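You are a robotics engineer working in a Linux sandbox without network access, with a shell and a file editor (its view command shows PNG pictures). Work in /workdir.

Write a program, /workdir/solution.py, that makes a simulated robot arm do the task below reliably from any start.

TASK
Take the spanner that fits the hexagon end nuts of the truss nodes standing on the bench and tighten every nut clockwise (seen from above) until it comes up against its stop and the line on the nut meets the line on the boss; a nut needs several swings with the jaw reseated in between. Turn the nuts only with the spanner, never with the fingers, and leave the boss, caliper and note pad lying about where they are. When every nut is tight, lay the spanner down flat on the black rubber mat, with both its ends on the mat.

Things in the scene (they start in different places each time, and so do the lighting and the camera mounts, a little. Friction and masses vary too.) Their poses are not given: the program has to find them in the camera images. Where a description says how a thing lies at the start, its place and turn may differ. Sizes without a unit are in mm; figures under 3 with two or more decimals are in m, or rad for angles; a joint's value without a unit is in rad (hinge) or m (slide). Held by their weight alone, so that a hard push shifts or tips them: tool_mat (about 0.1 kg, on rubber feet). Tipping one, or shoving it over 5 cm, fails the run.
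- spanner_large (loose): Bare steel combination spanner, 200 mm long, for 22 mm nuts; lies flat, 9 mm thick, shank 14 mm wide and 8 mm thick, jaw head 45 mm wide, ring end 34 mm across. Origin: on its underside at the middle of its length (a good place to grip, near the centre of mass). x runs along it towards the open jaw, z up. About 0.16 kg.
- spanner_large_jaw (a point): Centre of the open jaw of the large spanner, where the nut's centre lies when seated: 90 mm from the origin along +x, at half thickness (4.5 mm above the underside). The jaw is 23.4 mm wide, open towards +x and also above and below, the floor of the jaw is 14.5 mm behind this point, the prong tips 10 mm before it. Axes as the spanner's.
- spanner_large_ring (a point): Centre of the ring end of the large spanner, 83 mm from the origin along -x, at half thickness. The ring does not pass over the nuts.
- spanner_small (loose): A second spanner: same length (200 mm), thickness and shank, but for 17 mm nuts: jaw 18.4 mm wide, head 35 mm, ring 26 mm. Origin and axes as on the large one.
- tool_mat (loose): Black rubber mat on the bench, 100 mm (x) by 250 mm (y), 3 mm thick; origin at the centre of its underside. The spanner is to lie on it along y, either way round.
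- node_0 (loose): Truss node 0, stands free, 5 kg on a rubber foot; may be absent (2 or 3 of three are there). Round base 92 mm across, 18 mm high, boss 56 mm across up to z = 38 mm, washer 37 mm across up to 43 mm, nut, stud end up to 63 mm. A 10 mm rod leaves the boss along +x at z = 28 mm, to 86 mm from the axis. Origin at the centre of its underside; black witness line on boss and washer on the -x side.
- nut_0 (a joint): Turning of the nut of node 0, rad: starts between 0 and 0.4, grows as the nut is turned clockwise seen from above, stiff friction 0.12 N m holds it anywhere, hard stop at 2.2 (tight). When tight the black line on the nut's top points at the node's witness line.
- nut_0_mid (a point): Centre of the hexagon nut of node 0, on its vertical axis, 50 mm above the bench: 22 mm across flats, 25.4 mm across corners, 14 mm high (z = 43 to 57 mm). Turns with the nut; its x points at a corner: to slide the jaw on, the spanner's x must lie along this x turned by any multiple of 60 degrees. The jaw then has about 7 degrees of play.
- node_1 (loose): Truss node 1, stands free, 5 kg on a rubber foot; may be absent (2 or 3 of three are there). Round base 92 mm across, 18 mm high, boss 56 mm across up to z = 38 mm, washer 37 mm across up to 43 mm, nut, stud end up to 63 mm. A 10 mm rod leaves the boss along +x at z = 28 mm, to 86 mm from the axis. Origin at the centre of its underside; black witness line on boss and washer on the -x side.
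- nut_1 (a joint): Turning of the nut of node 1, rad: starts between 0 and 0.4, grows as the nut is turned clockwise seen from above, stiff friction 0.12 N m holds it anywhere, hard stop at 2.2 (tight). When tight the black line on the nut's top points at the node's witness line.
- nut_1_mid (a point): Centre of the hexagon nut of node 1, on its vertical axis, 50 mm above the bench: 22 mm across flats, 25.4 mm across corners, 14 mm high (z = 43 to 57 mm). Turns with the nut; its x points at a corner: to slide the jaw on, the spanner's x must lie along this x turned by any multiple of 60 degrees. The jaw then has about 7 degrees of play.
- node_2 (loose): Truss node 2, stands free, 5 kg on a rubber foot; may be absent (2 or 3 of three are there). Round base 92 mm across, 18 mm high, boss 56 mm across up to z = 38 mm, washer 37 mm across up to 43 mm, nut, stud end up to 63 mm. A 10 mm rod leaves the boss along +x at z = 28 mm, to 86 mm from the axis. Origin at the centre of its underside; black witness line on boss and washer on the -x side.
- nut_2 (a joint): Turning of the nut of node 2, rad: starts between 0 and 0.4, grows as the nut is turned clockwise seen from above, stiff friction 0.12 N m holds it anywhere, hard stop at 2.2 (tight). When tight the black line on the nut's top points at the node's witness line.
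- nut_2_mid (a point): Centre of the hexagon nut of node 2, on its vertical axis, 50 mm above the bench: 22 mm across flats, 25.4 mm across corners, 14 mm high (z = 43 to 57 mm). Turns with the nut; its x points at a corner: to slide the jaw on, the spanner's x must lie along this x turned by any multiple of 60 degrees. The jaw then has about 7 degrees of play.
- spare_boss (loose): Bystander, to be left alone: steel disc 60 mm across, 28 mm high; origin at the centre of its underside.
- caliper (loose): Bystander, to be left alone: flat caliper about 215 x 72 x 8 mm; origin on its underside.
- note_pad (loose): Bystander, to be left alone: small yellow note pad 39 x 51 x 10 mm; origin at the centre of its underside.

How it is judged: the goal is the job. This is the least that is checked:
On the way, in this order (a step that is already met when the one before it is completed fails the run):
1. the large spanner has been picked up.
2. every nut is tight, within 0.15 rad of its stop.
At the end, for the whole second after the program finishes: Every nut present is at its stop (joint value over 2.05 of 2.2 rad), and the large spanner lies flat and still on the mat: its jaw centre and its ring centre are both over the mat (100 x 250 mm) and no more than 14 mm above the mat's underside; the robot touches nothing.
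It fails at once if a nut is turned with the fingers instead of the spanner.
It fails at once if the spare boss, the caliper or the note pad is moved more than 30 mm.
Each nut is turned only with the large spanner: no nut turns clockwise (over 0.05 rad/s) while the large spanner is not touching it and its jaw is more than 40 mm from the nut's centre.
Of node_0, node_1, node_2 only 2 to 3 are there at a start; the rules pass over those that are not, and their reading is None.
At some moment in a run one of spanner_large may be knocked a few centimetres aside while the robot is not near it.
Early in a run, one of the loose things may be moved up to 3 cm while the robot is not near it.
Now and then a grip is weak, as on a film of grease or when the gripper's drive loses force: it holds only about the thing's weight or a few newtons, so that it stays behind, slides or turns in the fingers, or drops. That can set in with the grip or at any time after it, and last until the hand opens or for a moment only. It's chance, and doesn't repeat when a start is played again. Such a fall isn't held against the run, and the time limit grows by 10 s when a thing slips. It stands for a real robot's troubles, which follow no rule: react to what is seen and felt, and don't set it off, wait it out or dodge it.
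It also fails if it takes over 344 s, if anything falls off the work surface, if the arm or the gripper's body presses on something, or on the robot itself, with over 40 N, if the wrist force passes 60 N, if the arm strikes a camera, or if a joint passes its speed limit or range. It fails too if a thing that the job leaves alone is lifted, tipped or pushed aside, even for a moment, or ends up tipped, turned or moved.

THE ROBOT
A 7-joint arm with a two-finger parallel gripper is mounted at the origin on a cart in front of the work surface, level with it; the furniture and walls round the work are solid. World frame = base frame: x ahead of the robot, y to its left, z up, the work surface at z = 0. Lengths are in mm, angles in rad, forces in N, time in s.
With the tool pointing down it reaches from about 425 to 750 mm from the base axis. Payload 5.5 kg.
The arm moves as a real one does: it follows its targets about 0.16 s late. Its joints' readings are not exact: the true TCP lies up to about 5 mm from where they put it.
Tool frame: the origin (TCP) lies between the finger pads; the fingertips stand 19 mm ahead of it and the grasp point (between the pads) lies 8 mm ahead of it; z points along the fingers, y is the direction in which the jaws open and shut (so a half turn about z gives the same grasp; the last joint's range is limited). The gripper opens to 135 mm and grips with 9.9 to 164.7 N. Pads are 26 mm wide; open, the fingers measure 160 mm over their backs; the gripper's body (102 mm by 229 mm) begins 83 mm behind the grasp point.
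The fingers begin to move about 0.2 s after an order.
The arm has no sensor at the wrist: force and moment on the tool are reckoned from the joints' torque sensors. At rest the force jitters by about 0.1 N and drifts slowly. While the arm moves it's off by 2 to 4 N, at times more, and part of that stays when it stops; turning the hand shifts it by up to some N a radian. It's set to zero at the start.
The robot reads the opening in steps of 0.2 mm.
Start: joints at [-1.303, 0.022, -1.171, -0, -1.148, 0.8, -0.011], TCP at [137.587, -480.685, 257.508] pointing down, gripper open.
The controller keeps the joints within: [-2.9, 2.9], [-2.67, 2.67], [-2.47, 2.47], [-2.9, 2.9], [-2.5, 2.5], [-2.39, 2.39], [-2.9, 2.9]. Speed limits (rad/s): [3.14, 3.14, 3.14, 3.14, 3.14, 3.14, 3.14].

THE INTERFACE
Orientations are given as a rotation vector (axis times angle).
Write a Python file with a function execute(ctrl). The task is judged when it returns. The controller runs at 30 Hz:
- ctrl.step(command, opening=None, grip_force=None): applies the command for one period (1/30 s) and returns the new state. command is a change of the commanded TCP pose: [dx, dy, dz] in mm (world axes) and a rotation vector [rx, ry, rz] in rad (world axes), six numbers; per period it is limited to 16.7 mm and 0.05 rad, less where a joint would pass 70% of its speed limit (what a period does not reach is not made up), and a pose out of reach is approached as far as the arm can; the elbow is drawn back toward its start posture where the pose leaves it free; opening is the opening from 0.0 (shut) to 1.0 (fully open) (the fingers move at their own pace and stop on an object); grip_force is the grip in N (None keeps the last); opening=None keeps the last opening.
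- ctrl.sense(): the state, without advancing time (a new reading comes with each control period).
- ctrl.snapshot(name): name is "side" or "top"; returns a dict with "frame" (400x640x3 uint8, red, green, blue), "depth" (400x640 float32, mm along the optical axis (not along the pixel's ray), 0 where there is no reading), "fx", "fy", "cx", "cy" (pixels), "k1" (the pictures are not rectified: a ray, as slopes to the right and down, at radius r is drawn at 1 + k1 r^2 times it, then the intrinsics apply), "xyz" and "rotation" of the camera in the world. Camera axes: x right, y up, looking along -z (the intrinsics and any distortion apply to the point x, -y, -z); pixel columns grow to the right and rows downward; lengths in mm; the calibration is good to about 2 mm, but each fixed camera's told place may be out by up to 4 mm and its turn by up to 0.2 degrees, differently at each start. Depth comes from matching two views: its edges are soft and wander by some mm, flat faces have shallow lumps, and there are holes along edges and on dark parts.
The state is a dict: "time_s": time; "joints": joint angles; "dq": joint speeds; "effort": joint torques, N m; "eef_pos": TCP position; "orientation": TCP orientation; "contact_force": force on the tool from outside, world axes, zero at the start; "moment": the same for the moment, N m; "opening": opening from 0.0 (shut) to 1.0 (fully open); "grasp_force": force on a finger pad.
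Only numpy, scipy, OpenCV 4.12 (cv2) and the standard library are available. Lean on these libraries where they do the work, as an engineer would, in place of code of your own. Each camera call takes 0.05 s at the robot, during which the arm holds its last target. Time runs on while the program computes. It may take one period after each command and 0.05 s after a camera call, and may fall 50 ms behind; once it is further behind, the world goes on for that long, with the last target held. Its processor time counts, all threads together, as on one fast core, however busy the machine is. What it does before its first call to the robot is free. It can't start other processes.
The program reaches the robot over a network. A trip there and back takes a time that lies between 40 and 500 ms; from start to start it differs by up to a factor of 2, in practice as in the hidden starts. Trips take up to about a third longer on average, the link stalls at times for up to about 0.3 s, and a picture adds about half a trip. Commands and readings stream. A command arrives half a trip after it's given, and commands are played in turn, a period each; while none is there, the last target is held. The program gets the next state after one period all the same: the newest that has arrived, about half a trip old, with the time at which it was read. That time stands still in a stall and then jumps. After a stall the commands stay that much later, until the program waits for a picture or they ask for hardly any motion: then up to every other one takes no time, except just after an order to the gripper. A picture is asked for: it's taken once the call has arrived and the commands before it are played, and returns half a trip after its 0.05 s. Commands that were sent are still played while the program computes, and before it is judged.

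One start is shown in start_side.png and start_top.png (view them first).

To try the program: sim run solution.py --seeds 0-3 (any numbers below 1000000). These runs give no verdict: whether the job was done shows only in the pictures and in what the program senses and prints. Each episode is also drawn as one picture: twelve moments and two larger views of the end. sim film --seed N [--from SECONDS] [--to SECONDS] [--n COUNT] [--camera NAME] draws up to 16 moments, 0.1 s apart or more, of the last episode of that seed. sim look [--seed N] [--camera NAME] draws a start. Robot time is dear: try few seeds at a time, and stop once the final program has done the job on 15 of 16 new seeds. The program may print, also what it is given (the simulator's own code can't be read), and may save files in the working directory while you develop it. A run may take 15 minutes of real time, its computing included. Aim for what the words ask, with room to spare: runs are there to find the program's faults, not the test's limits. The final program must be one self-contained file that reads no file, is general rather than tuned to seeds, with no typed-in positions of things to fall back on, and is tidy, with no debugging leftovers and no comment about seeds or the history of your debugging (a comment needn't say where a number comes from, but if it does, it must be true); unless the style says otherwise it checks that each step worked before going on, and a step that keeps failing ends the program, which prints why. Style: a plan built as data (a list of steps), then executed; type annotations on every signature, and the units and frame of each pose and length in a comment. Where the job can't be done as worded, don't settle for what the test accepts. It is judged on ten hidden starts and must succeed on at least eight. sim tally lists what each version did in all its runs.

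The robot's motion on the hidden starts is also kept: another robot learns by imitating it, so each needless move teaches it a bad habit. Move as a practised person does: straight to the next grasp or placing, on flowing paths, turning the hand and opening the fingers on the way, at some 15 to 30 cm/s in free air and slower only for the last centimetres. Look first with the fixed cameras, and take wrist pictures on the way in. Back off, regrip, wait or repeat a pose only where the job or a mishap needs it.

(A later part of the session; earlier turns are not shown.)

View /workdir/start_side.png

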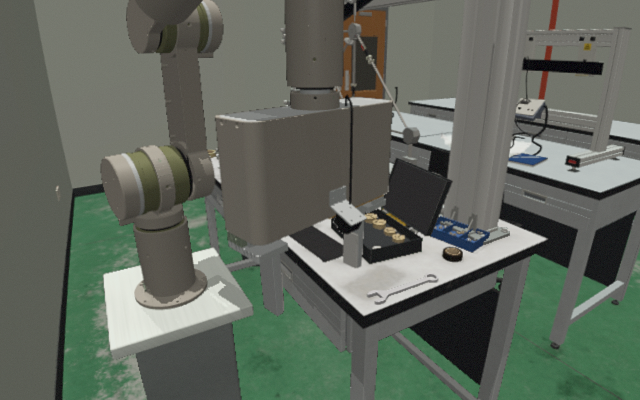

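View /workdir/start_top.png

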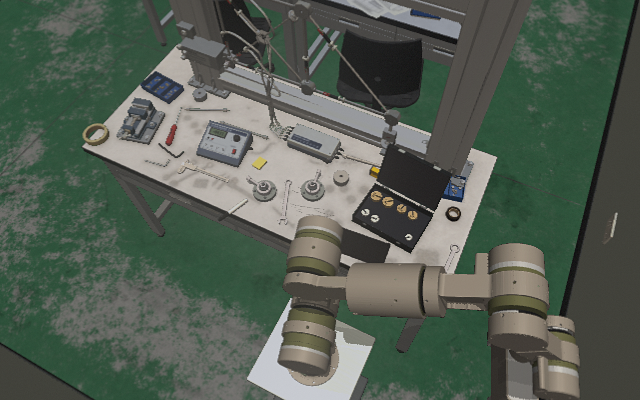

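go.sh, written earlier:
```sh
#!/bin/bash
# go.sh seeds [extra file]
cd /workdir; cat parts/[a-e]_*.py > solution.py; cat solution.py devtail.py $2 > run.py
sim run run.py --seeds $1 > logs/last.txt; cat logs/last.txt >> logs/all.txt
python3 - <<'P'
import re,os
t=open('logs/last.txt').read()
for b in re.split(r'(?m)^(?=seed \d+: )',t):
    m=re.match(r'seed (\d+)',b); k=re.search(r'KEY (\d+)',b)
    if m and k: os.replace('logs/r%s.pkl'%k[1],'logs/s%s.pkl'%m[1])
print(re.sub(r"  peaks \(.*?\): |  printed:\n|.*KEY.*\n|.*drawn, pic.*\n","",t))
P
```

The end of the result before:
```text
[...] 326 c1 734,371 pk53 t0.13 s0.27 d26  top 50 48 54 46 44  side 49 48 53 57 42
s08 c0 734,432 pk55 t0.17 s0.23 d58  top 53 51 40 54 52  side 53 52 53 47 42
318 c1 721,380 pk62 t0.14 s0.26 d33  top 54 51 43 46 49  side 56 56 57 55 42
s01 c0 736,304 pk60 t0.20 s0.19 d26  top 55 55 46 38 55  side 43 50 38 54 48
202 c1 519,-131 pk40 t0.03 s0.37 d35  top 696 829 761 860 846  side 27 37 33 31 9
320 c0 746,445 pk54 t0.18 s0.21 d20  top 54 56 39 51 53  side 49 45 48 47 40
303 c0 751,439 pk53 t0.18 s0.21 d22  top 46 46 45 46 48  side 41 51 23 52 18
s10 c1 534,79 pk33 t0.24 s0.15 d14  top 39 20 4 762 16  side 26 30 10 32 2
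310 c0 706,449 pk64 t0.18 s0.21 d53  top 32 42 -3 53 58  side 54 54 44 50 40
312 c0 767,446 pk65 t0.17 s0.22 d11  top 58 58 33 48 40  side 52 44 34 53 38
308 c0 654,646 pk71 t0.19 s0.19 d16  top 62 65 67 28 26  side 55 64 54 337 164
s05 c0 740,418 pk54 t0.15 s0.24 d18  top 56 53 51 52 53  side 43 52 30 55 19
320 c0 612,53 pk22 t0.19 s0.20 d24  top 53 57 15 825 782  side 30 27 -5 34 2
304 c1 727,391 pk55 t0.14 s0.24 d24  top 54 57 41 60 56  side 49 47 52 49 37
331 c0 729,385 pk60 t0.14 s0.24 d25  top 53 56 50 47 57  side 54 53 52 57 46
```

```bash
cd /workdir && cat > /tmp/e11.py <<'P'
from ed import sub
sub('b_vision.py',
'''    def rectify(self''','''    def height_towards(self, points: Array) -> Array:
        """Height (mm) of what is seen in the direction of world points (mm); not a number where the arm is in the way."""
        heights = cv2.remap(self.low, self.pixels(points.reshape(1, -1, 3)), None, cv2.INTER_LINEAR)
        return heights.reshape(points.shape[:-1])

    def rectify(self''',
'''        self.height = self.points[..., 2].astype(np.float32)
''','''        self.height = self.points[..., 2].astype(np.float32)
        arm = cv2.dilate((self.height > 250).astype(np.uint8), None, iterations=3) > 0
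        self.low = np.where(arm, np.nan, cv2.medianBlur(self.height, 3))  # mm, heights without the arm
''',
'SPARE_BOSS = (Prism((circle(30), circle(5)), 0, 28, 0),)\n','',
('def find_nodes','def find_mat'),
'''def standing_out(view: View, xy: Array) -> float:
    """How far (mm) a slim tower of a node's height at a place (mm, world) rises above what is beside it, if not hidden."""
    ray = xy - view.eye[:2]
    aside = 36 * turned(ray / np.linalg.norm(ray), np.pi / 2)
    boss, nut, *beside = view.height_towards(np.array([(*xy, 35), (*xy, 50), (*(xy + aside), 52), (*(xy - aside), 52)]))
    return float(np.minimum(boss, nut) - np.nanmax([0, *beside]) - 3 * np.maximum(nut - 60, 0))


def find_nodes(views: tuple[View, ...]) -> list[tuple[Pose, ...]]:
    """The truss nodes, a pose per camera, headed along their rods: slim towers in depth that look like a node."""
    details = [view.detail(100) for view in views]
    towers = []
    for view in views:
        smooth = cv2.GaussianBlur(np.clip(np.nan_to_num(view.low), -20, 90), (0, 0), 2)
        peaks = (smooth == cv2.dilate(smooth, np.ones((11, 11)))) & (smooth > 30) & (smooth < 75)
        towers += [(standing_out(view, xy), xy) for xy in view.points[peaks & on_bench(view.points[..., :2]), :2]]
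    nodes: list[tuple[Pose, ...]] = []
    for _, xy in sorted((tower for tower in towers if tower[0] > 5), key=lambda tower: -tower[0]):
        if any(np.linalg.norm(xy - node[TOP].xy) < 60 for node in nodes):
            continue
        bodies = [slide(view, detail, NODE_BODY, Pose(xy, 0.0), (26, 26)) for view, detail in zip(views, details)]
        rises = [rise for view, body in zip(views, bodies) if np.isfinite(rise := standing_out(view, body.xy))]
        if (rises and min(rises) > 5 and np.mean(rises) > 15 and sum(body.score for body in bodies) > 0.42
                and (len(rises) == 1 or np.linalg.norm(bodies[TOP].xy - bodies[SIDE].xy) < 28)):
            nodes.append(find_rod(views, details, bodies))
    return nodes


def find_rod(views: tuple[View, ...], details: list[Array], bodies: list[Pose]) -> tuple[Pose, ...]:
    """A node's pose per camera with the heading of its rod: a ridge in depth that looks like one and suits the bolts."""
    headings = np.linspace(-np.pi, np.pi, 72, endpoint=False)
    spokes = np.insert(bodies[TOP].xy + np.linspace(55, 80, 8)[:, None, None] * unit(headings).T, 2, 30, -1)
    profile = np.minimum(views[TOP].height_towards(spokes), 33).mean(0)
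    hidden = np.isnan(profile)
    profile = ndimage.gaussian_filter1d(np.nan_to_num(profile), 1, mode="wrap")
    ridge = np.where(hidden, 6, profile - (np.roll(profile, 4) + np.roll(profile, -4)) / 2)  # mm
    crests = np.flatnonzero((ridge == ndimage.maximum_filter1d(ridge * ~hidden, 7, mode="wrap")) & ~hidden)
    options = []
    for k in (*crests[np.argsort(-ridge[crests])[:4]], *np.flatnonzero(hidden)[::3]):
        lead = SIDE if hidden[k] else TOP
        pose = fit(views[lead], details[lead], NODE, replace(bodies[lead], heading=headings[k]), (2, 2), 0.05, 2)
        poses = tuple(slide(v, d, NODE, replace(body, heading=pose.heading), (2, 2))
                      for v, d, body in zip(views, details, bodies))
        rod, bolts = ([slide(v, d, part, p, (1, 1)).score for v, d, p in zip(views, details, poses)]
                      for part in (ROD, BOLTS))
        options.append((ridge[k] / 40 + rod[lead] + rod[SIDE] / 2 + bolts[TOP] + bolts[SIDE] / 2, poses))
    DBG.append(sorted(((round(o[0],2),round(np.degrees(o[1][0].heading))) for o in options),reverse=True))
    return max(options, key=lambda option: option[0])[1]
DBG=[]

''')
sub('e_job.py',
'''        top, side = views = self.go_to_lookout()
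        side_detail = side.detail(100)
        pairs = [(pose, slide(side, side_detail, NODE, pose, (20, 20))) for pose in find_nodes(top)]
''','''        views = self.go_to_lookout()
        pairs = find_nodes(views)
''','mat = find_mat(side)\n        if mat is None:','mat = find_mat(views[SIDE])\n        if mat is None:',
'''        sighting = find_large_spanner(views)
        if sighting is None:''','''        sighting = find_large_spanner(views) or find_large_spanner(views, 18)
        if sighting is None:''')
P
PYTHONPATH=. python3 /tmp/e11.py; cat > t26.py <<'P'
from t18 import *
def f(fn):
    P=load(fn); DBG.clear(); t0=time.process_time(); N=find_nodes(P); t=time.process_time()-t0; nm=os.path.basename(fn)[1:-4]; T=[]
    for n in N:
        v=P[0]; im=v.rectify(v.shot['frame'],n[0],28,(64,42))[...,::-1].copy(); im=np.clip(im*(190/v.white),0,255).astype('u1'); cv2.putText(im,nm,(0,10),0,.35,(0,0,255)); im[42,124:]=(0,0,255); T.append(im)
    marg=[round(d[0][0]-max([x[0] for x in d if abs(wrap(x[1]-d[0][1],360))>12]+[0]),2) for d in DBG]
    return '%s %d %.1fs '%(nm,len(N),t)+' | '.join('%d,%d h%d m%.2f'%(*n[0].xy,np.degrees(n[0].heading),m) for n,m in zip(N,marg)),T
R=Pool(4).map(f,sorted(glob.glob(sys.argv[1] if len(sys.argv)>1 else 'looks/s???.pkl'))+(sorted(glob.glob('d3/s*')) if len(sys.argv)<2 else []))
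print('\n'.join(r[0] for r in R)); T=sum((r[1] for r in R),[]); T+=[0*T[0]]*(-len(T)%12)
cv2.imwrite('pics/a.png',cv2.resize(np.vstack([np.hstack(T[i:i+12]) for i in range(0,len(T),12)]),None,fx=1.2,fy=1.2))
P
OMP_NUM_THREADS=1 python3 t26.py
```

View /workdir/pics/a.png

```text
100 3 4.8s 539,427 h-19 m0.82 | 554,289 h19 m0.75 | 540,164 h-19 m0.43
101 2 1.8s 468,417 h81 m0.52 | 659,168 h79 m0.85
103 2 1.9s 617,254 h-74 m0.60 | 501,451 h-95 m0.98
200 3 5.2s 533,432 h-15 m0.42 | 535,158 h-13 m0.29 | 545,300 h-161 m0.83
201 2 3.3s 534,187 h-10 m0.27 | 499,322 h-2 m0.46
202 3 2.8s 528,433 h7 m1.22 | 534,309 h-120 m1.16 | 595,175 h-6 m0.90
203 2 1.8s 535,317 h-15 m0.86 | 669,169 h82 m0.87
300 3 2.7s 452,262 h-147 m0.89 | 645,181 h54 m0.73 | 611,346 h58 m0.68
301 3 4.2s 596,328 h-89 m0.81 | 539,184 h-20 m0.38 | 484,413 h154 m0.82
302 2 1.9s 465,416 h-42 m0.90 | 630,269 h59 m0.62
303 3 3.6s 532,207 h-49 m0.58 | 527,462 h-177 m0.61 | 670,177 h122 m0.86
304 3 4.5s 495,312 h-138 m0.90 | 595,164 h-169 m0.57 | 624,328 h-108 m0.82
305 2 1.9s 571,238 h-137 m0.80 | 434,399 h-61 m1.10
306 3 3.5s 524,428 h-139 m0.79 | 578,170 h13 m0.60 | 477,305 h-140 m0.51
307 3 4.0s 660,188 h15 m0.03 | 516,477 h-97 m0.55 | 510,226 h-115 m0.10
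308 3 5.8s 487,175 h146 m0.48 | 645,196 h-159 m1.07 | 436,396 h-12 m0.93
309 3 4.1s 561,159 h5 m0.29 | 565,423 h165 m0.94 | 549,303 h169 m0.65
310 3 5.1s 554,155 h-2 m0.34 | 536,284 h-129 m0.67 | 526,437 h-65 m0.80
311 3 2.8s 563,384 h169 m0.54 | 507,518 h-65 m0.80 | 615,183 h-181 m0.55
312 3 2.8s 559,323 h82 m0.77 | 499,497 h-72 m0.84 | 574,197 h-47 m0.81
313 3 5.2s 587,218 h75 m0.64 | 544,468 h-30 m0.74 | 441,247 h19 m0.29
314 2 2.6s 529,452 h-97 m1.33 | 586,162 h60 m0.37
315 2 2.0s 520,384 h-172 m0.88 | 627,298 h-112 m0.93
316 3 2.8s 522,447 h2 m0.84 | 627,343 h-99 m0.01 | 594,192 h178 m0.17
317 2 2.9s 583,156 h10 m0.49 | 475,432 h93 m0.74
318 3 2.8s 532,425 h-155 m0.68 | 588,166 h-22 m0.32 | 513,286 h-147 m0.70
319 3 5.2s 586,248 h65 m0.50 | 460,227 h-25 m0.10 | 511,506 h-169 m1.04
320 3 4.8s 572,302 h-125 m0.71 | 529,445 h-2 m0.62 | 554,172 h20 m0.22
321 3 4.7s 542,313 h-47 m0.65 | 551,168 h-149 m0.68 | 455,401 h98 m0.92
322 2 2.5s 489,436 h83 m0.85 | 616,157 h159 m0.86
323 2 1.9s 464,421 h-119 m1.06 | 604,222 h-102 m0.69
324 3 4.0s 632,277 h131 m0.70 | 547,467 h127 m0.89 | 567,173 h13 m0.22
325 2 2.0s 662,174 h-178 m0.67 | 512,427 h-169 m0.76
326 2 2.0s 584,310 h-124 m0.97 | 494,486 h-97 m0.77
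327 3 2.8s 470,256 h26 m0.88 | 496,493 h109 m0.58 | 619,236 h108 m0.89
328 2 4.3s 479,445 h99 m0.91 | 486,220 h116 m0.73
329 2 4.1s 559,349 h-7 m0.80 | 607,147 h-165 m0.62
330 3 3.5s 530,242 h118 m0.70 | 615,375 h-177 m0.79 | 529,487 h-140 m0.50
331 3 4.9s 605,273 h-76 m0.76 | 539,162 h-14 m0.37 | 526,391 h76 m1.07
332 3 2.8s 588,164 h-24 m0.66 | 501,393 h89 m0.64 | 624,323 h-136 m1.27
333 2 2.0s 583,202 h147 m0.72 | 432,412 h-14 m0.64
334 2 1.9s 487,317 h90 m1.30 | 622,262 h159 m0.61
335 3 4.5s 502,472 h-155 m1.01 | 619,191 h68 m1.08 | 449,243 h41 m0.43
336 3 4.8s 569,408 h120 m0.88 | 581,170 h-157 m0.89 | 466,233 h-125 m0.60
337 3 3.8s 555,289 h-160 m0.83 | 525,427 h-19 m0.56 | 570,170 h-155 m0.71
338 3 3.1s 563,406 h71 m0.81 | 553,281 h-18 m0.72 | 565,161 h20 m0.40
339 2 4.9s 493,194 h-18 m0.32 | 541,335 h22 m1.05
00 2 1.9s 509,507 h-115 m1.14 | 629,355 h119 m0.75
01 3 3.6s 619,334 h171 m0.75 | 422,363 h81 m0.48 | 535,217 h44 m0.05
02 2 1.9s 606,176 h-175 m0.08 | 499,319 h-101 m1.00
03 3 3.9s 512,422 h5 m0.57 | 535,270 h126 m0.65 | 567,154 h0 m0.31
04 2 1.8s 561,408 h128 m0.98 | 626,242 h-157 m0.57
05 2 1.8s 510,446 h-61 m0.89 | 573,294 h-117 m1.11
06 2 3.4s 581,274 h-164 m1.15 | 609,151 h4 m0.20
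07 3 2.8s 537,287 h-110 m0.73 | 510,436 h-5 m1.10 | 595,169 h-19 m0.86
08 2 2.0s 640,174 h46 m0.77 | 568,385 h89 m0.55
09 2 2.2s 664,172 h129 m0.86 | 511,498 h-136 m0.70
10 3 2.9s 530,348 h-65 m1.07 | 499,515 h-156 m0.64 | 670,186 h9 m0.89
11 2 1.9s 577,391 h157 m0.89 | 590,194 h163 m0.47
12 2 3.1s 605,395 h-74 m0.80 | 644,152 h-163 m0.49
13 2 2.0s 493,375 h-69 m1.00 | 626,341 h-111 m1.18
14 2 2.3s 654,218 h-9 m1.00 | 525,255 h-91 m0.75
15 2 1.9s 612,211 h-86 m0.99 | 526,473 h-59 m0.58
```

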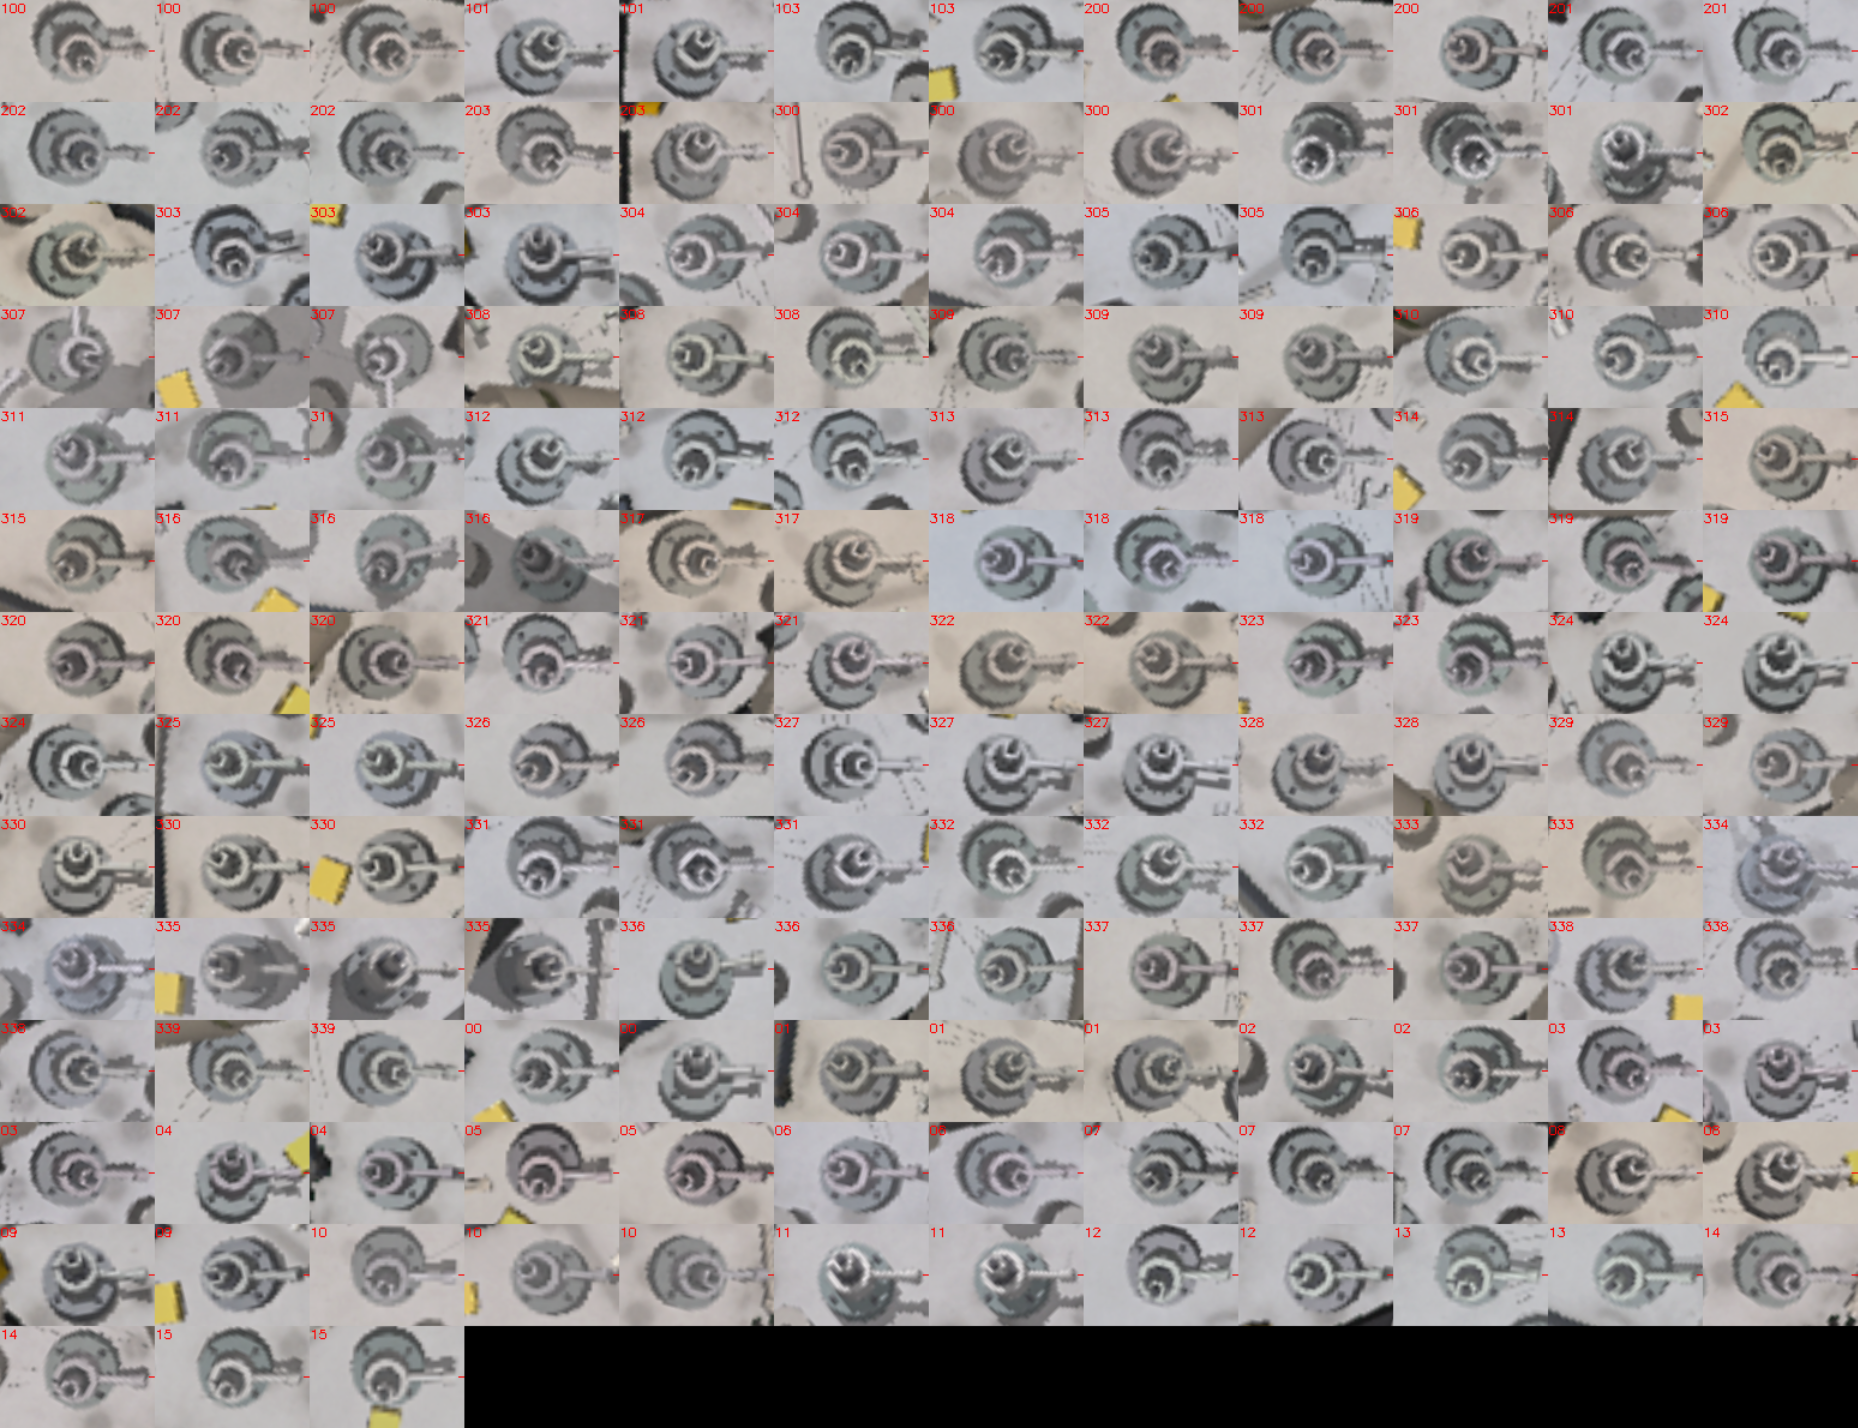

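```bash
cd /workdir && cat > t27.py <<'P'
from t18 import *
def f(fn):
    P=load(fn); N=find_nodes(P); nm=os.path.basename(fn)[1:-4]; o=[]
    for n in N:
        h=n[0].heading
        if nm=='307' and n[0].xy[1]<200: h=np.radians(-75)
        elif nm=='307' and n[0].xy[1]<300: h=np.radians(-25)
        elif nm=='316' and n[0].xy[0]>620: h=np.radians(-110)
        o.append((n[0].xy,n[1].xy,h))
    return fn,o
pickle.dump(Pool(4).map(f,sorted(glob.glob('looks/s???.pkl'))+sorted(glob.glob('d3/s*'))),open('/tmp/truth.pkl','wb'))
P
cat > t28.py <<'P'
from t18 import *
H=np.linspace(-np.pi,np.pi,120,endpoint=False)
def ridge(v,img,xy,r0,r1,w,mode):
    ax=np.insert(unit(H).T,2,0,-1); pts=np.r_[xy,28]+np.linspace(r0,r1,8)[:,None,None]*ax
    n=np.cross(ax,np.r_[xy,28]-v.eye); n*=w/np.linalg.norm(n,axis=-1,keepdims=True)
    m,a,b=(cv2.remap(img,v.pixels(pts+k*n),None,cv2.INTER_LINEAR) for k in (0,1,-1))
    return np.nan_to_num({'mean':m-(a+b)/2,'min':m-np.maximum(a,b),'abs':np.abs(m-a)+np.abs(m-b)}[mode]).mean(0)
def f(a):
    fn,N=a; P=load(fn); o=[]
    for n in N:
        F={}
        for k,v in enumerate(P):
            log=np.where(np.isnan(v.low),np.nan,np.log(v.grey+15)); hh=np.minimum(v.low,36)
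            for md in ('mean','min'):
                F['d%d%s'%(k,md)]=ridge(v,hh,n[k],55,82,16,md)
                F['in%d%s'%(k,md)]=ridge(v,log,n[k],31,45,7,md)
                F['out%d%s'%(k,md)]=ridge(v,log,n[k],48,80,6,md)
            F['abs%d'%k]=ridge(v,log,n[k],48,80,5.5,'abs')
            A=H+np.pi/4; sp=lambda r,d:cv2.remap(log,v.pixels(np.insert(n[k]+r*unit(A+d).T,2,19,-1)[None]),None,cv2.INTER_LINEAR)[0]
            b=np.clip(np.nan_to_num((sp(37,.22)+sp(37,-.22))/2-sp(37,0)),-.15,.15); F['b%d'%k]=sum(np.roll(b,30*j) for j in range(4))
        o.append((fn[-7:-4],F,n[2]))
    return o
R=sum(Pool(4).map(f,pickle.load(open('/tmp/truth.pkl','rb'))),[]); K=list(R[0][1])
X=np.array([[r[1][k] for k in K] for r in R]); T=np.array([r[2] for r in R]); near=np.abs(wrap(H[None]-T[:,None]))
def ev(S): 
    m=np.where(near<.12,S,-1e9).max(1)-np.where(near>.22,S,-1e9).max(1); e=wrap(H[S.argmax(1)]-T); return m,e
for i,k in enumerate(K): m,e=ev(X[:,i]); print(k,'right %d/%d'%((m>0).sum(),len(m)),'sd %.3f'%X[:,i].std())
from scipy.optimize import minimize
from scipy.special import logsumexp
sd=X.std((0,2)); Z=X/sd[:,None]
def loss(w,idx): S=np.einsum('nkh,k->nh',Z[:,idx],w); return (logsumexp(S,1)-logsumexp(np.where(near<.08,S,-1e9),1)).sum()+2*w@w
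for sel in (K,[k for k in K if 'min' not in k],[k for k in K if 'mean' not in k],['d0mean','d1mean','in0mean','in1mean','b0'],['d0min','d1min','in0min','in1min','out0min','out1min','b0'],['d0mean','d1mean','in0mean','in1mean','out0mean','out1mean','b0','b1']):
    idx=[K.index(k) for k in sel]; w=minimize(loss,np.zeros(len(idx)),(idx,)).x; m,e=ev(np.einsum('nkh,k->nh',Z[:,idx],w))
    print({k:round(float(a),2) for k,a in zip(sel,w/sd[idx])},'\n  margins',[(R[i][0],float(m[i].round(1))) for i in np.argsort(m)[:5]],'median',np.median(m).round(1),'err',np.degrees(np.sort(np.abs(e))[-5:]).round())
P
OMP_NUM_THREADS=1 python3 t27.py; OMP_NUM_THREADS=1 python3 t28.py
```

```text
d0mean right 155/159 sd 3.421
in0mean right 146/159 sd 0.108
out0mean right 136/159 sd 0.048
d0min right 154/159 sd 4.510
in0min right 129/159 sd 0.106
out0min right 105/159 sd 0.064
abs0 right 132/159 sd 0.110
b0 right 0/159 sd 0.311
d1mean right 45/159 sd 7.044
in1mean right 54/159 sd 0.117
out1mean right 34/159 sd 0.079
d1min right 57/159 sd 8.470
in1min right 52/159 sd 0.127
out1min right 51/159 sd 0.115
abs1 right 46/159 sd 0.186
b1 right 0/159 sd 0.228
{'d0mean': 0.16, 'in0mean': 2.31, 'out0mean': 15.21, 'd0min': 0.02, 'in0min': 1.69, 'out0min': -8.28, 'abs0': 7.06, 'b0': 2.14, 'd1mean': 0.05, 'in1mean': -0.93, 'out1mean': 0.78, 'd1min': 0.02, 'in1min': 0.59, 'out1min': 0.34, 'abs1': 1.79, 'b1': 2.83} 
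  margins [('329', -0.4), ('203', 0.2), ('200', 2.5), ('304', 2.6), ('320', 3.1)] median 7.7 err [ 5.  8. 10. 10. 94.]
{'d0mean': 0.18, 'in0mean': 3.6, 'out0mean': 8.02, 'abs0': 7.95, 'b0': 2.22, 'd1mean': 0.05, 'in1mean': -0.98, 'out1mean': 0.72, 'abs1': 1.78, 'b1': 3.13} 
  margins [('329', -0.6), ('203', 0.1), ('200', 2.9), ('304', 3.0), ('336', 3.2)] median 7.7 err [ 6.  8. 10. 10. 94.]
{'d0min': 0.15, 'in0min': 5.87, 'out0min': 5.13, 'abs0': 10.51, 'b0': 2.34, 'd1min': 0.04, 'in1min': -0.4, 'out1min': -0.1, 'abs1': 1.61, 'b1': 3.22} 
  margins [('329', -0.5), ('203', 0.1), ('200', 1.8), ('328', 2.4), ('319', 2.5)] median 7.0 err [ 6.  8. 10. 10. 94.]
{'d0mean': 0.3, 'd1mean': 0.1, 'in0mean': 8.93, 'in1mean': -2.51, 'b0': 3.39} 
  margins [('203', 0.5), ('329', 1.2), ('319', 1.7), ('336', 2.7), ('308', 2.8)] median 6.9 err [ 6.  6.  8. 10. 10.]
{'d0min': 0.33, 'd1min': 0.07, 'in0min': 7.09, 'in1min': -0.11, 'out0min': 3.35, 'out1min': -3.62, 'b0': 4.38} 
  margins [('329', 0.1), ('203', 0.7), ('s12', 1.6), ('301', 1.7), ('319', 1.7)] median 6.2 err [ 6.  6.  8. 10. 10.]
{'d0mean': 0.28, 'd1mean': 0.07, 'in0mean': 3.17, 'in1mean': -0.22, 'out0mean': 11.04, 'out1mean': -2.49, 'b0': 2.55, 'b1': 3.25} 
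  margins [('329', -1.0), ('203', -0.5), ('308', 2.3), ('304', 2.4), ('336', 2.6)] median 7.0 err [ 6.  8. 10. 10. 94.]
```

```bash
cd /workdir && cat >> t28.py <<'P'
W={'d0mean':.25,'d1mean':.06,'in0mean':6,'abs0':5,'b0':2.8,'b1':2.5}
S=sum(w*X[:,K.index(k)] for k,w in W.items()); m,e=ev(S); print([(R[i][0],float(m[i].round(1))) for i in np.argsort(m)[:5]])
TR=[(fn,n) for fn,N in pickle.load(open('/tmp/truth.pkl','rb')) for n in N]; out=[]
for i in np.argsort(-np.abs(e))[:8]:
    fn,n=TR[i]; P=load(fn); col=[]
    for k,v in enumerate(P):
        im=cv2.resize(v.shot['frame'][...,::-1].copy(),None,fx=5,fy=5,interpolation=cv2.INTER_CUBIC); px=lambda p:tuple(int(x) for x in (v.pixels(np.r_[p,28][None])[0]+.5)*5)
        for h,c in ((n[2],(0,0,255)),(n[2]+e[i],(0,255,0))): cv2.line(im,px(n[k]+88*unit(h)),px(n[k]+100*unit(h)),c)
        col.append(cv2.getRectSubPix(im,(440,400),tuple(map(float,px(n[k])))))
    o=np.vstack(col); cv2.putText(o,'%s %d'%(R[i][0],np.degrees(e[i])),(5,20),0,.7,(0,255,255),2); out.append(o)
cv2.imwrite('pics/a.png',np.vstack([np.hstack(out[:4]),np.hstack(out[4:])]))
P
OMP_NUM_THREADS=1 python3 t28.py | tail -1
```

View /workdir/pics/a.png

```text
[('203', 0.699999988079071), ('329', 0.8999999761581421), ('336', 2.9000000953674316), ('308', 3.0), ('304', 3.0)]
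```

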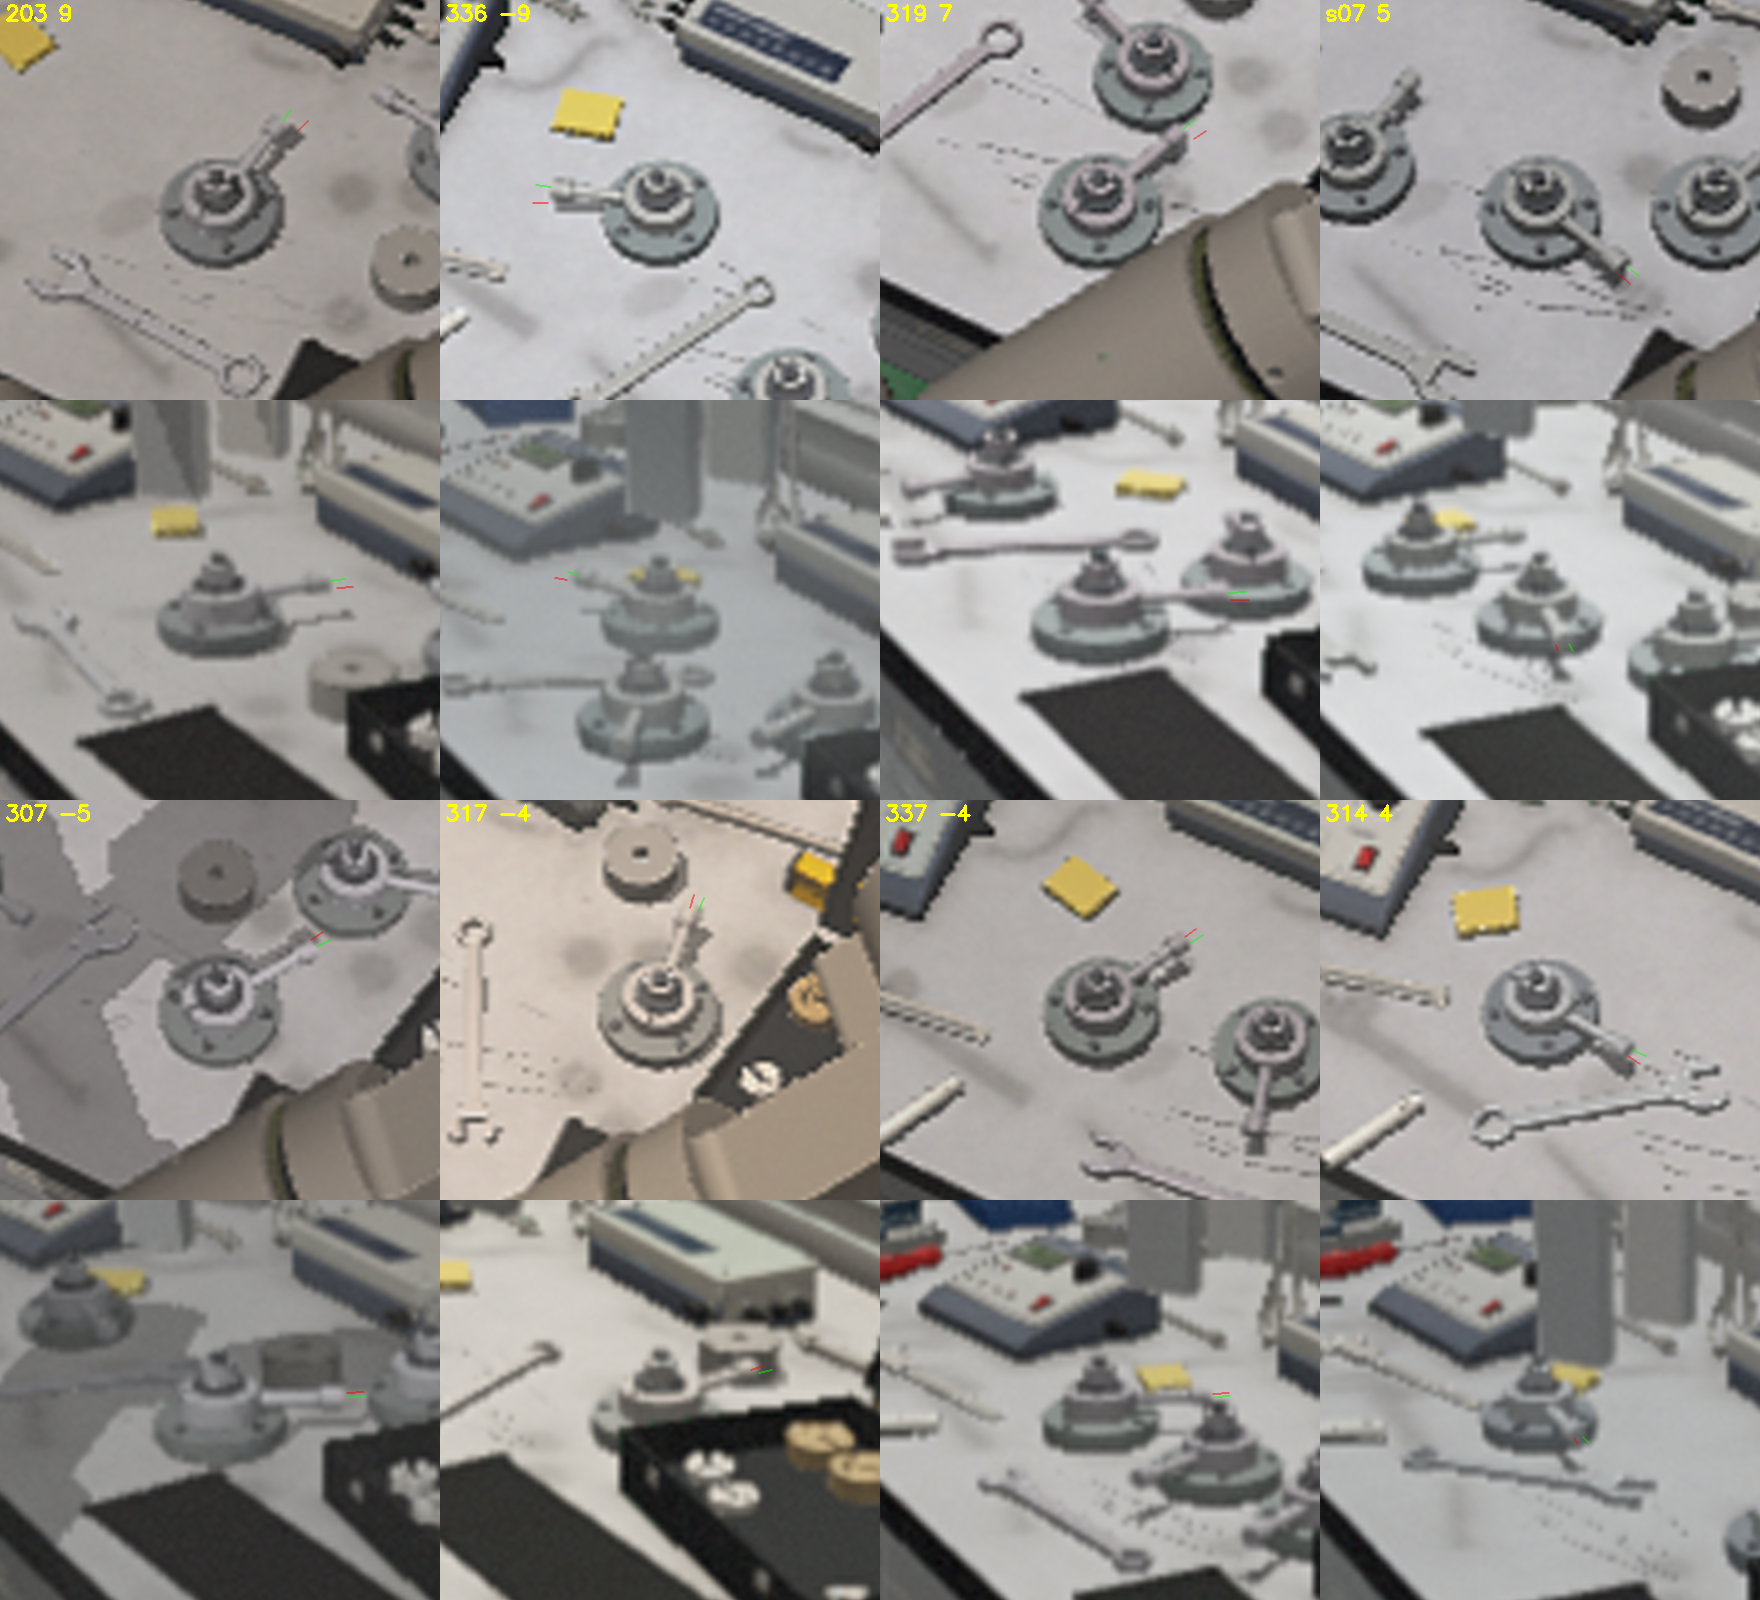

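```bash
cd /workdir && cat > /tmp/e12.py <<'P'
from ed import sub
sub('b_vision.py',
('    def height_towards','    def rectify(self'),
'''    def probe(self, image: Array, points: Array) -> Array:
        """An image's values where world points (mm) appear; not a number where the arm is in the way."""
        where = self.pixels(points.reshape(1, -1, 3))
        values, hidden = (cv2.remap(layer, where, None, cv2.INTER_LINEAR) for layer in (image, self.arm))
        return np.where(hidden, np.nan, values).reshape(points.shape[:-1])

''',
('        arm = cv2.dilate((self.height','    def pixels'),
'''        self.arm = cv2.dilate((self.height > 250).astype(np.uint8), None, iterations=3)
        self.low = np.where(self.arm, 0, cv2.medianBlur(self.height, 3))  # mm, heights without the arm

''',
'''    boss, nut, *beside = view.height_towards(np.array([(*xy, 35), (*xy, 50), (*(xy + aside), 52), (*(xy - aside), 52)]))
''','''    probes = np.array([(*xy, 35), (*xy, 50), (*(xy + aside), 52), (*(xy - aside), 52)])
    boss, nut, *beside = view.probe(view.low, probes)
''',
"How far (mm) a slim tower of a node's height at a place (mm, world) rises above what is beside it, if not hidden.",
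"How far (mm) a slim tower of a node's height at a place (mm, world) rises above what is beside it.",
'np.clip(np.nan_to_num(view.low), -20, 90)','np.clip(view.low, -20, 90)',
'''            nodes.append(find_rod(views, details, bodies))
''','''            heading = find_rod(views, bodies)
            nodes.append(tuple(slide(view, detail, NODE, replace(body, heading=heading), (3, 3))
                               for view, detail, body in zip(views, details, bodies)))
''',
('def find_rod','def find_mat'),
'''def find_rod(views: tuple[View, ...], bodies: list[Pose]) -> float:
    """Heading (rad, world) of a node's rod: a ridge in depth, light over the base, and midway between two bolts."""
    headings = np.linspace(-np.pi, np.pi, 120, endpoint=False)
    spokes = np.insert(unit(headings).T, 2, 0, -1)
    logs = [np.log(view.grey + 15) for view in views]

    def above_flanks(camera: int, image: Array, radii: tuple[float, float], flank: float) -> Array:
        """An image along each spoke, between two radii (mm), less what is `flank` mm to either side of it."""
        view, hub = views[camera], np.r_[bodies[camera].xy, 28]
        line = hub + np.linspace(*radii, 8)[:, None, None] * spokes
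        across = np.cross(spokes, hub - view.eye)
        across *= flank / np.linalg.norm(across, axis=-1, keepdims=True)
        return view.probe(image, line) - view.probe(image, np.array([line + across, line - across]))

    def bolts(camera: int) -> Array:
        """How dark the base is where each heading would put the four bolts."""
        ring = np.insert(bodies[camera].xy + 37 * unit(headings + np.pi / 4).T, 2, 19, -1)
        shade = views[camera].probe(logs[camera], ring)
        spots = np.clip(np.nan_to_num((np.roll(shade, 4) + np.roll(shade, -4)) / 2 - shade), -0.15, 0.15)
        return np.tile(spots.reshape(4, -1).sum(0), 4)

    top_ridge, side_ridge = (above_flanks(k, np.minimum(views[k].low, 36), (55, 82), 16) for k in (TOP, SIDE))
    cues = (np.nan_to_num(0.25 * top_ridge, nan=1.5) + np.nan_to_num(0.06 * side_ridge)
            + np.nan_to_num(6 * above_flanks(TOP, logs[TOP], (31, 45), 7), nan=0.5)
            + np.nan_to_num(10 * np.abs(above_flanks(TOP, logs[TOP], (48, 80), 5.5)), nan=1.5))
    evidence = cues.mean((0, 1)) + 2.7 * (bolts(TOP) + bolts(SIDE))
    best = int(np.argmax(evidence))
    DBG.append([(evidence[best],0),(evidence[np.abs(wrap(headings-headings[best]))>.25].max(),90)])
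    return float(headings[best] + (headings[1] - headings[0]) * summit(evidence.take([best - 1, best, best + 1], mode="wrap")))
DBG=[]

''')
P
PYTHONPATH=. python3 /tmp/e12.py; OMP_NUM_THREADS=1 python3 t26.py > /tmp/o.txt; cut -d' ' -f2,3 /tmp/o.txt | tr '\n' ';'; grep -E 'm[0-2]\.' /tmp/o.txt
cat > x_look.py <<'P'
def _exec(ctrl):
    j=Job(Arm(ctrl)); j.arm.width=42.; j.go_to_lookout()
POST=False
P
./go.sh 400-447 x_look.py | tail -2; for s in $(seq 400 447); do mv logs/s$s.pkl looks/; done;  OMP_NUM_THREADS=1 python3 t26.py 'looks/s4??.pkl'
```

View /workdir/pics/a.png

```text
3 0.5s;2 0.3s;2 0.3s;3 0.5s;2 0.3s;3 0.5s;2 0.4s;3 0.6s;3 0.4s;2 0.3s;3 0.5s;3 0.5s;2 0.4s;3 0.5s;3 0.4s;3 0.4s;3 0.4s;3 0.5s;3 0.4s;3 0.5s;3 0.5s;2 0.4s;2 0.5s;3 0.5s;2 0.4s;3 0.5s;3 0.5s;3 0.4s;3 0.5s;2 0.3s;2 0.3s;3 0.4s;2 0.5s;2 0.4s;3 0.5s;2 0.4s;2 0.4s;3 0.5s;3 0.4s;3 0.5s;2 0.4s;2 0.4s;3 0.5s;3 0.4s;3 0.5s;3 0.4s;2 0.3s;2 0.3s;3 0.4s;2 0.4s;3 0.4s;2 0.3s;2 0.3s;2 0.4s;3 0.5s;2 0.4s;2 0.4s;3 0.4s;2 0.3s;2 0.2s;2 0.4s;2 0.4s;2 0.3s;329 2 0.4s 559,348 h-5 m6.42 | 607,147 h-166 m2.73
331 3 0.4s 604,273 h-74 m9.13 | 539,162 h-16 m2.53 | 526,391 h76 m7.57
06 2 0.4s 581,274 h-165 m9.31 | 609,151 h6 m2.71
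48 run

400 2 0.3s 558,389 h-164 m5.95 | 632,262 h-21 m6.17
401 3 0.4s 614,332 h-175 m8.32 | 538,426 h166 m5.91 | 620,153 h156 m6.08
402 2 0.3s 591,267 h-93 m8.94 | 563,388 h71 m6.37
403 2 0.3s 562,255 h58 m3.92 | 511,464 h-15 m5.40
404 2 0.4s 422,325 h88 m6.95 | 535,158 h17 m3.65
405 3 0.4s 525,419 h8 m7.19 | 536,154 h-12 m4.83 | 578,302 h-8 m8.50
406 2 0.3s 500,484 h-45 m8.18 | 526,241 h144 m8.69
407 3 0.4s 523,290 h-115 m9.63 | 527,423 h63 m5.13 | 549,162 h21 m3.90
408 2 0.4s 552,308 h0 m6.15 | 555,164 h126 m5.44
409 3 0.4s 547,288 h77 m7.15 | 556,172 h1 m3.70 | 519,426 h20 m6.05
410 3 0.4s 606,379 h-81 m6.34 | 663,198 h19 m5.14 | 488,448 h172 m7.97
411 2 0.3s 534,417 h-106 m8.23 | 540,227 h81 m9.20
412 2 0.3s 547,263 h7 m5.83 | 484,449 h28 m4.83
413 2 0.3s 579,305 h-90 m10.81 | 460,265 h-88 m6.71
414 2 0.3s 538,204 h156 m8.24 | 488,417 h-32 m5.66
415 2 0.4s 565,284 h-89 m9.46 | 500,491 h110 m5.94
416 3 0.3s 570,258 h-27 m7.79 | 501,500 h-157 m8.51 | 527,376 h-175 m8.61
417 2 0.3s 454,419 h-102 m10.37 | 628,248 h-22 m5.18
418 2 0.4s 572,438 h-127 m8.42 | 644,174 h111 m6.59
419 2 0.3s 553,171 h-16 m2.68 | 563,341 h-60 m7.92
420 3 0.5s 635,216 h79 m5.47 | 529,451 h177 m8.74 | 511,228 h-121 m7.10
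421 3 0.3s 467,188 h2 m4.41 | 540,365 h45 m6.37 | 607,247 h65 m5.42
422 3 0.4s 563,173 h-17 m7.73 | 547,291 h-11 m6.76 | 564,410 h3 m6.88
423 2 0.3s 522,413 h-62 m5.79 | 612,261 h-99 m7.52
424 3 0.5s 655,187 h58 m6.01 | 598,303 h91 m7.05 | 498,456 h84 m6.41
425 3 0.4s 564,175 h-5 m4.51 | 520,289 h-124 m7.31 | 514,429 h12 m7.01
426 3 0.5s 520,251 h74 m6.53 | 555,413 h-131 m8.42 | 661,203 h0 m7.02
427 2 0.3s 542,241 h-143 m8.67 | 534,446 h8 m5.79
428 3 0.4s 550,164 h-178 m3.98 | 497,301 h-64 m8.16 | 551,412 h77 m6.50
429 2 0.3s 503,396 h5 m5.93 | 601,271 h127 m6.31
430 2 0.3s 666,169 h70 m4.92 | 500,215 h-44 m4.32
431 2 0.4s 607,252 h-48 m6.56 | 507,439 h5 m6.69
432 3 0.4s 465,298 h-91 m7.88 | 594,208 h-151 m9.18 | 505,477 h104 m6.37
433 3 0.4s 533,332 h19 m5.85 | 489,454 h164 m7.91 | 620,168 h25 m5.22
434 3 0.4s 524,454 h-114 m6.43 | 494,273 h-135 m8.94 | 629,291 h-39 m6.51
435 3 0.5s 534,426 h-1 m4.11 | 556,172 h-149 m3.57 | 553,309 h0 m5.67
436 2 0.4s 533,486 h-164 m9.78 | 444,394 h-16 m6.04
437 3 0.4s 518,435 h-9 m5.46 | 595,328 h-87 m8.60 | 540,201 h113 m6.23
438 3 0.4s 487,211 h-27 m5.01 | 511,453 h-150 m8.87 | 646,189 h28 m5.89
439 2 0.3s 517,441 h-63 m8.45 | 652,156 h99 m6.98
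440 2 0.3s 463,275 h-72 m8.69 | 616,190 h-5 m8.59
441 2 0.3s 678,181 h-15 m7.27 | 630,307 h149 m9.71
442 3 0.3s 607,218 h-124 m6.47 | 541,345 h-108 m8.11 | 506,506 h-48 m5.69
443 3 0.4s 514,427 h19 m4.75 | 571,294 h40 m5.93 | 569,171 h-37 m4.52
444 2 0.3s 449,289 h-93 m8.56 | 583,180 h-4 m5.74
445 3 0.4s 543,177 h33 m6.45 | 462,301 h-163 m9.53 | 499,505 h118 m7.68
446 3 0.4s 523,424 h-132 m10.72 | 600,188 h-132 m5.52 | 632,332 h-77 m7.53
447 2 0.3s 472,398 h129 m8.31 | 608,307 h34 m5.11
```

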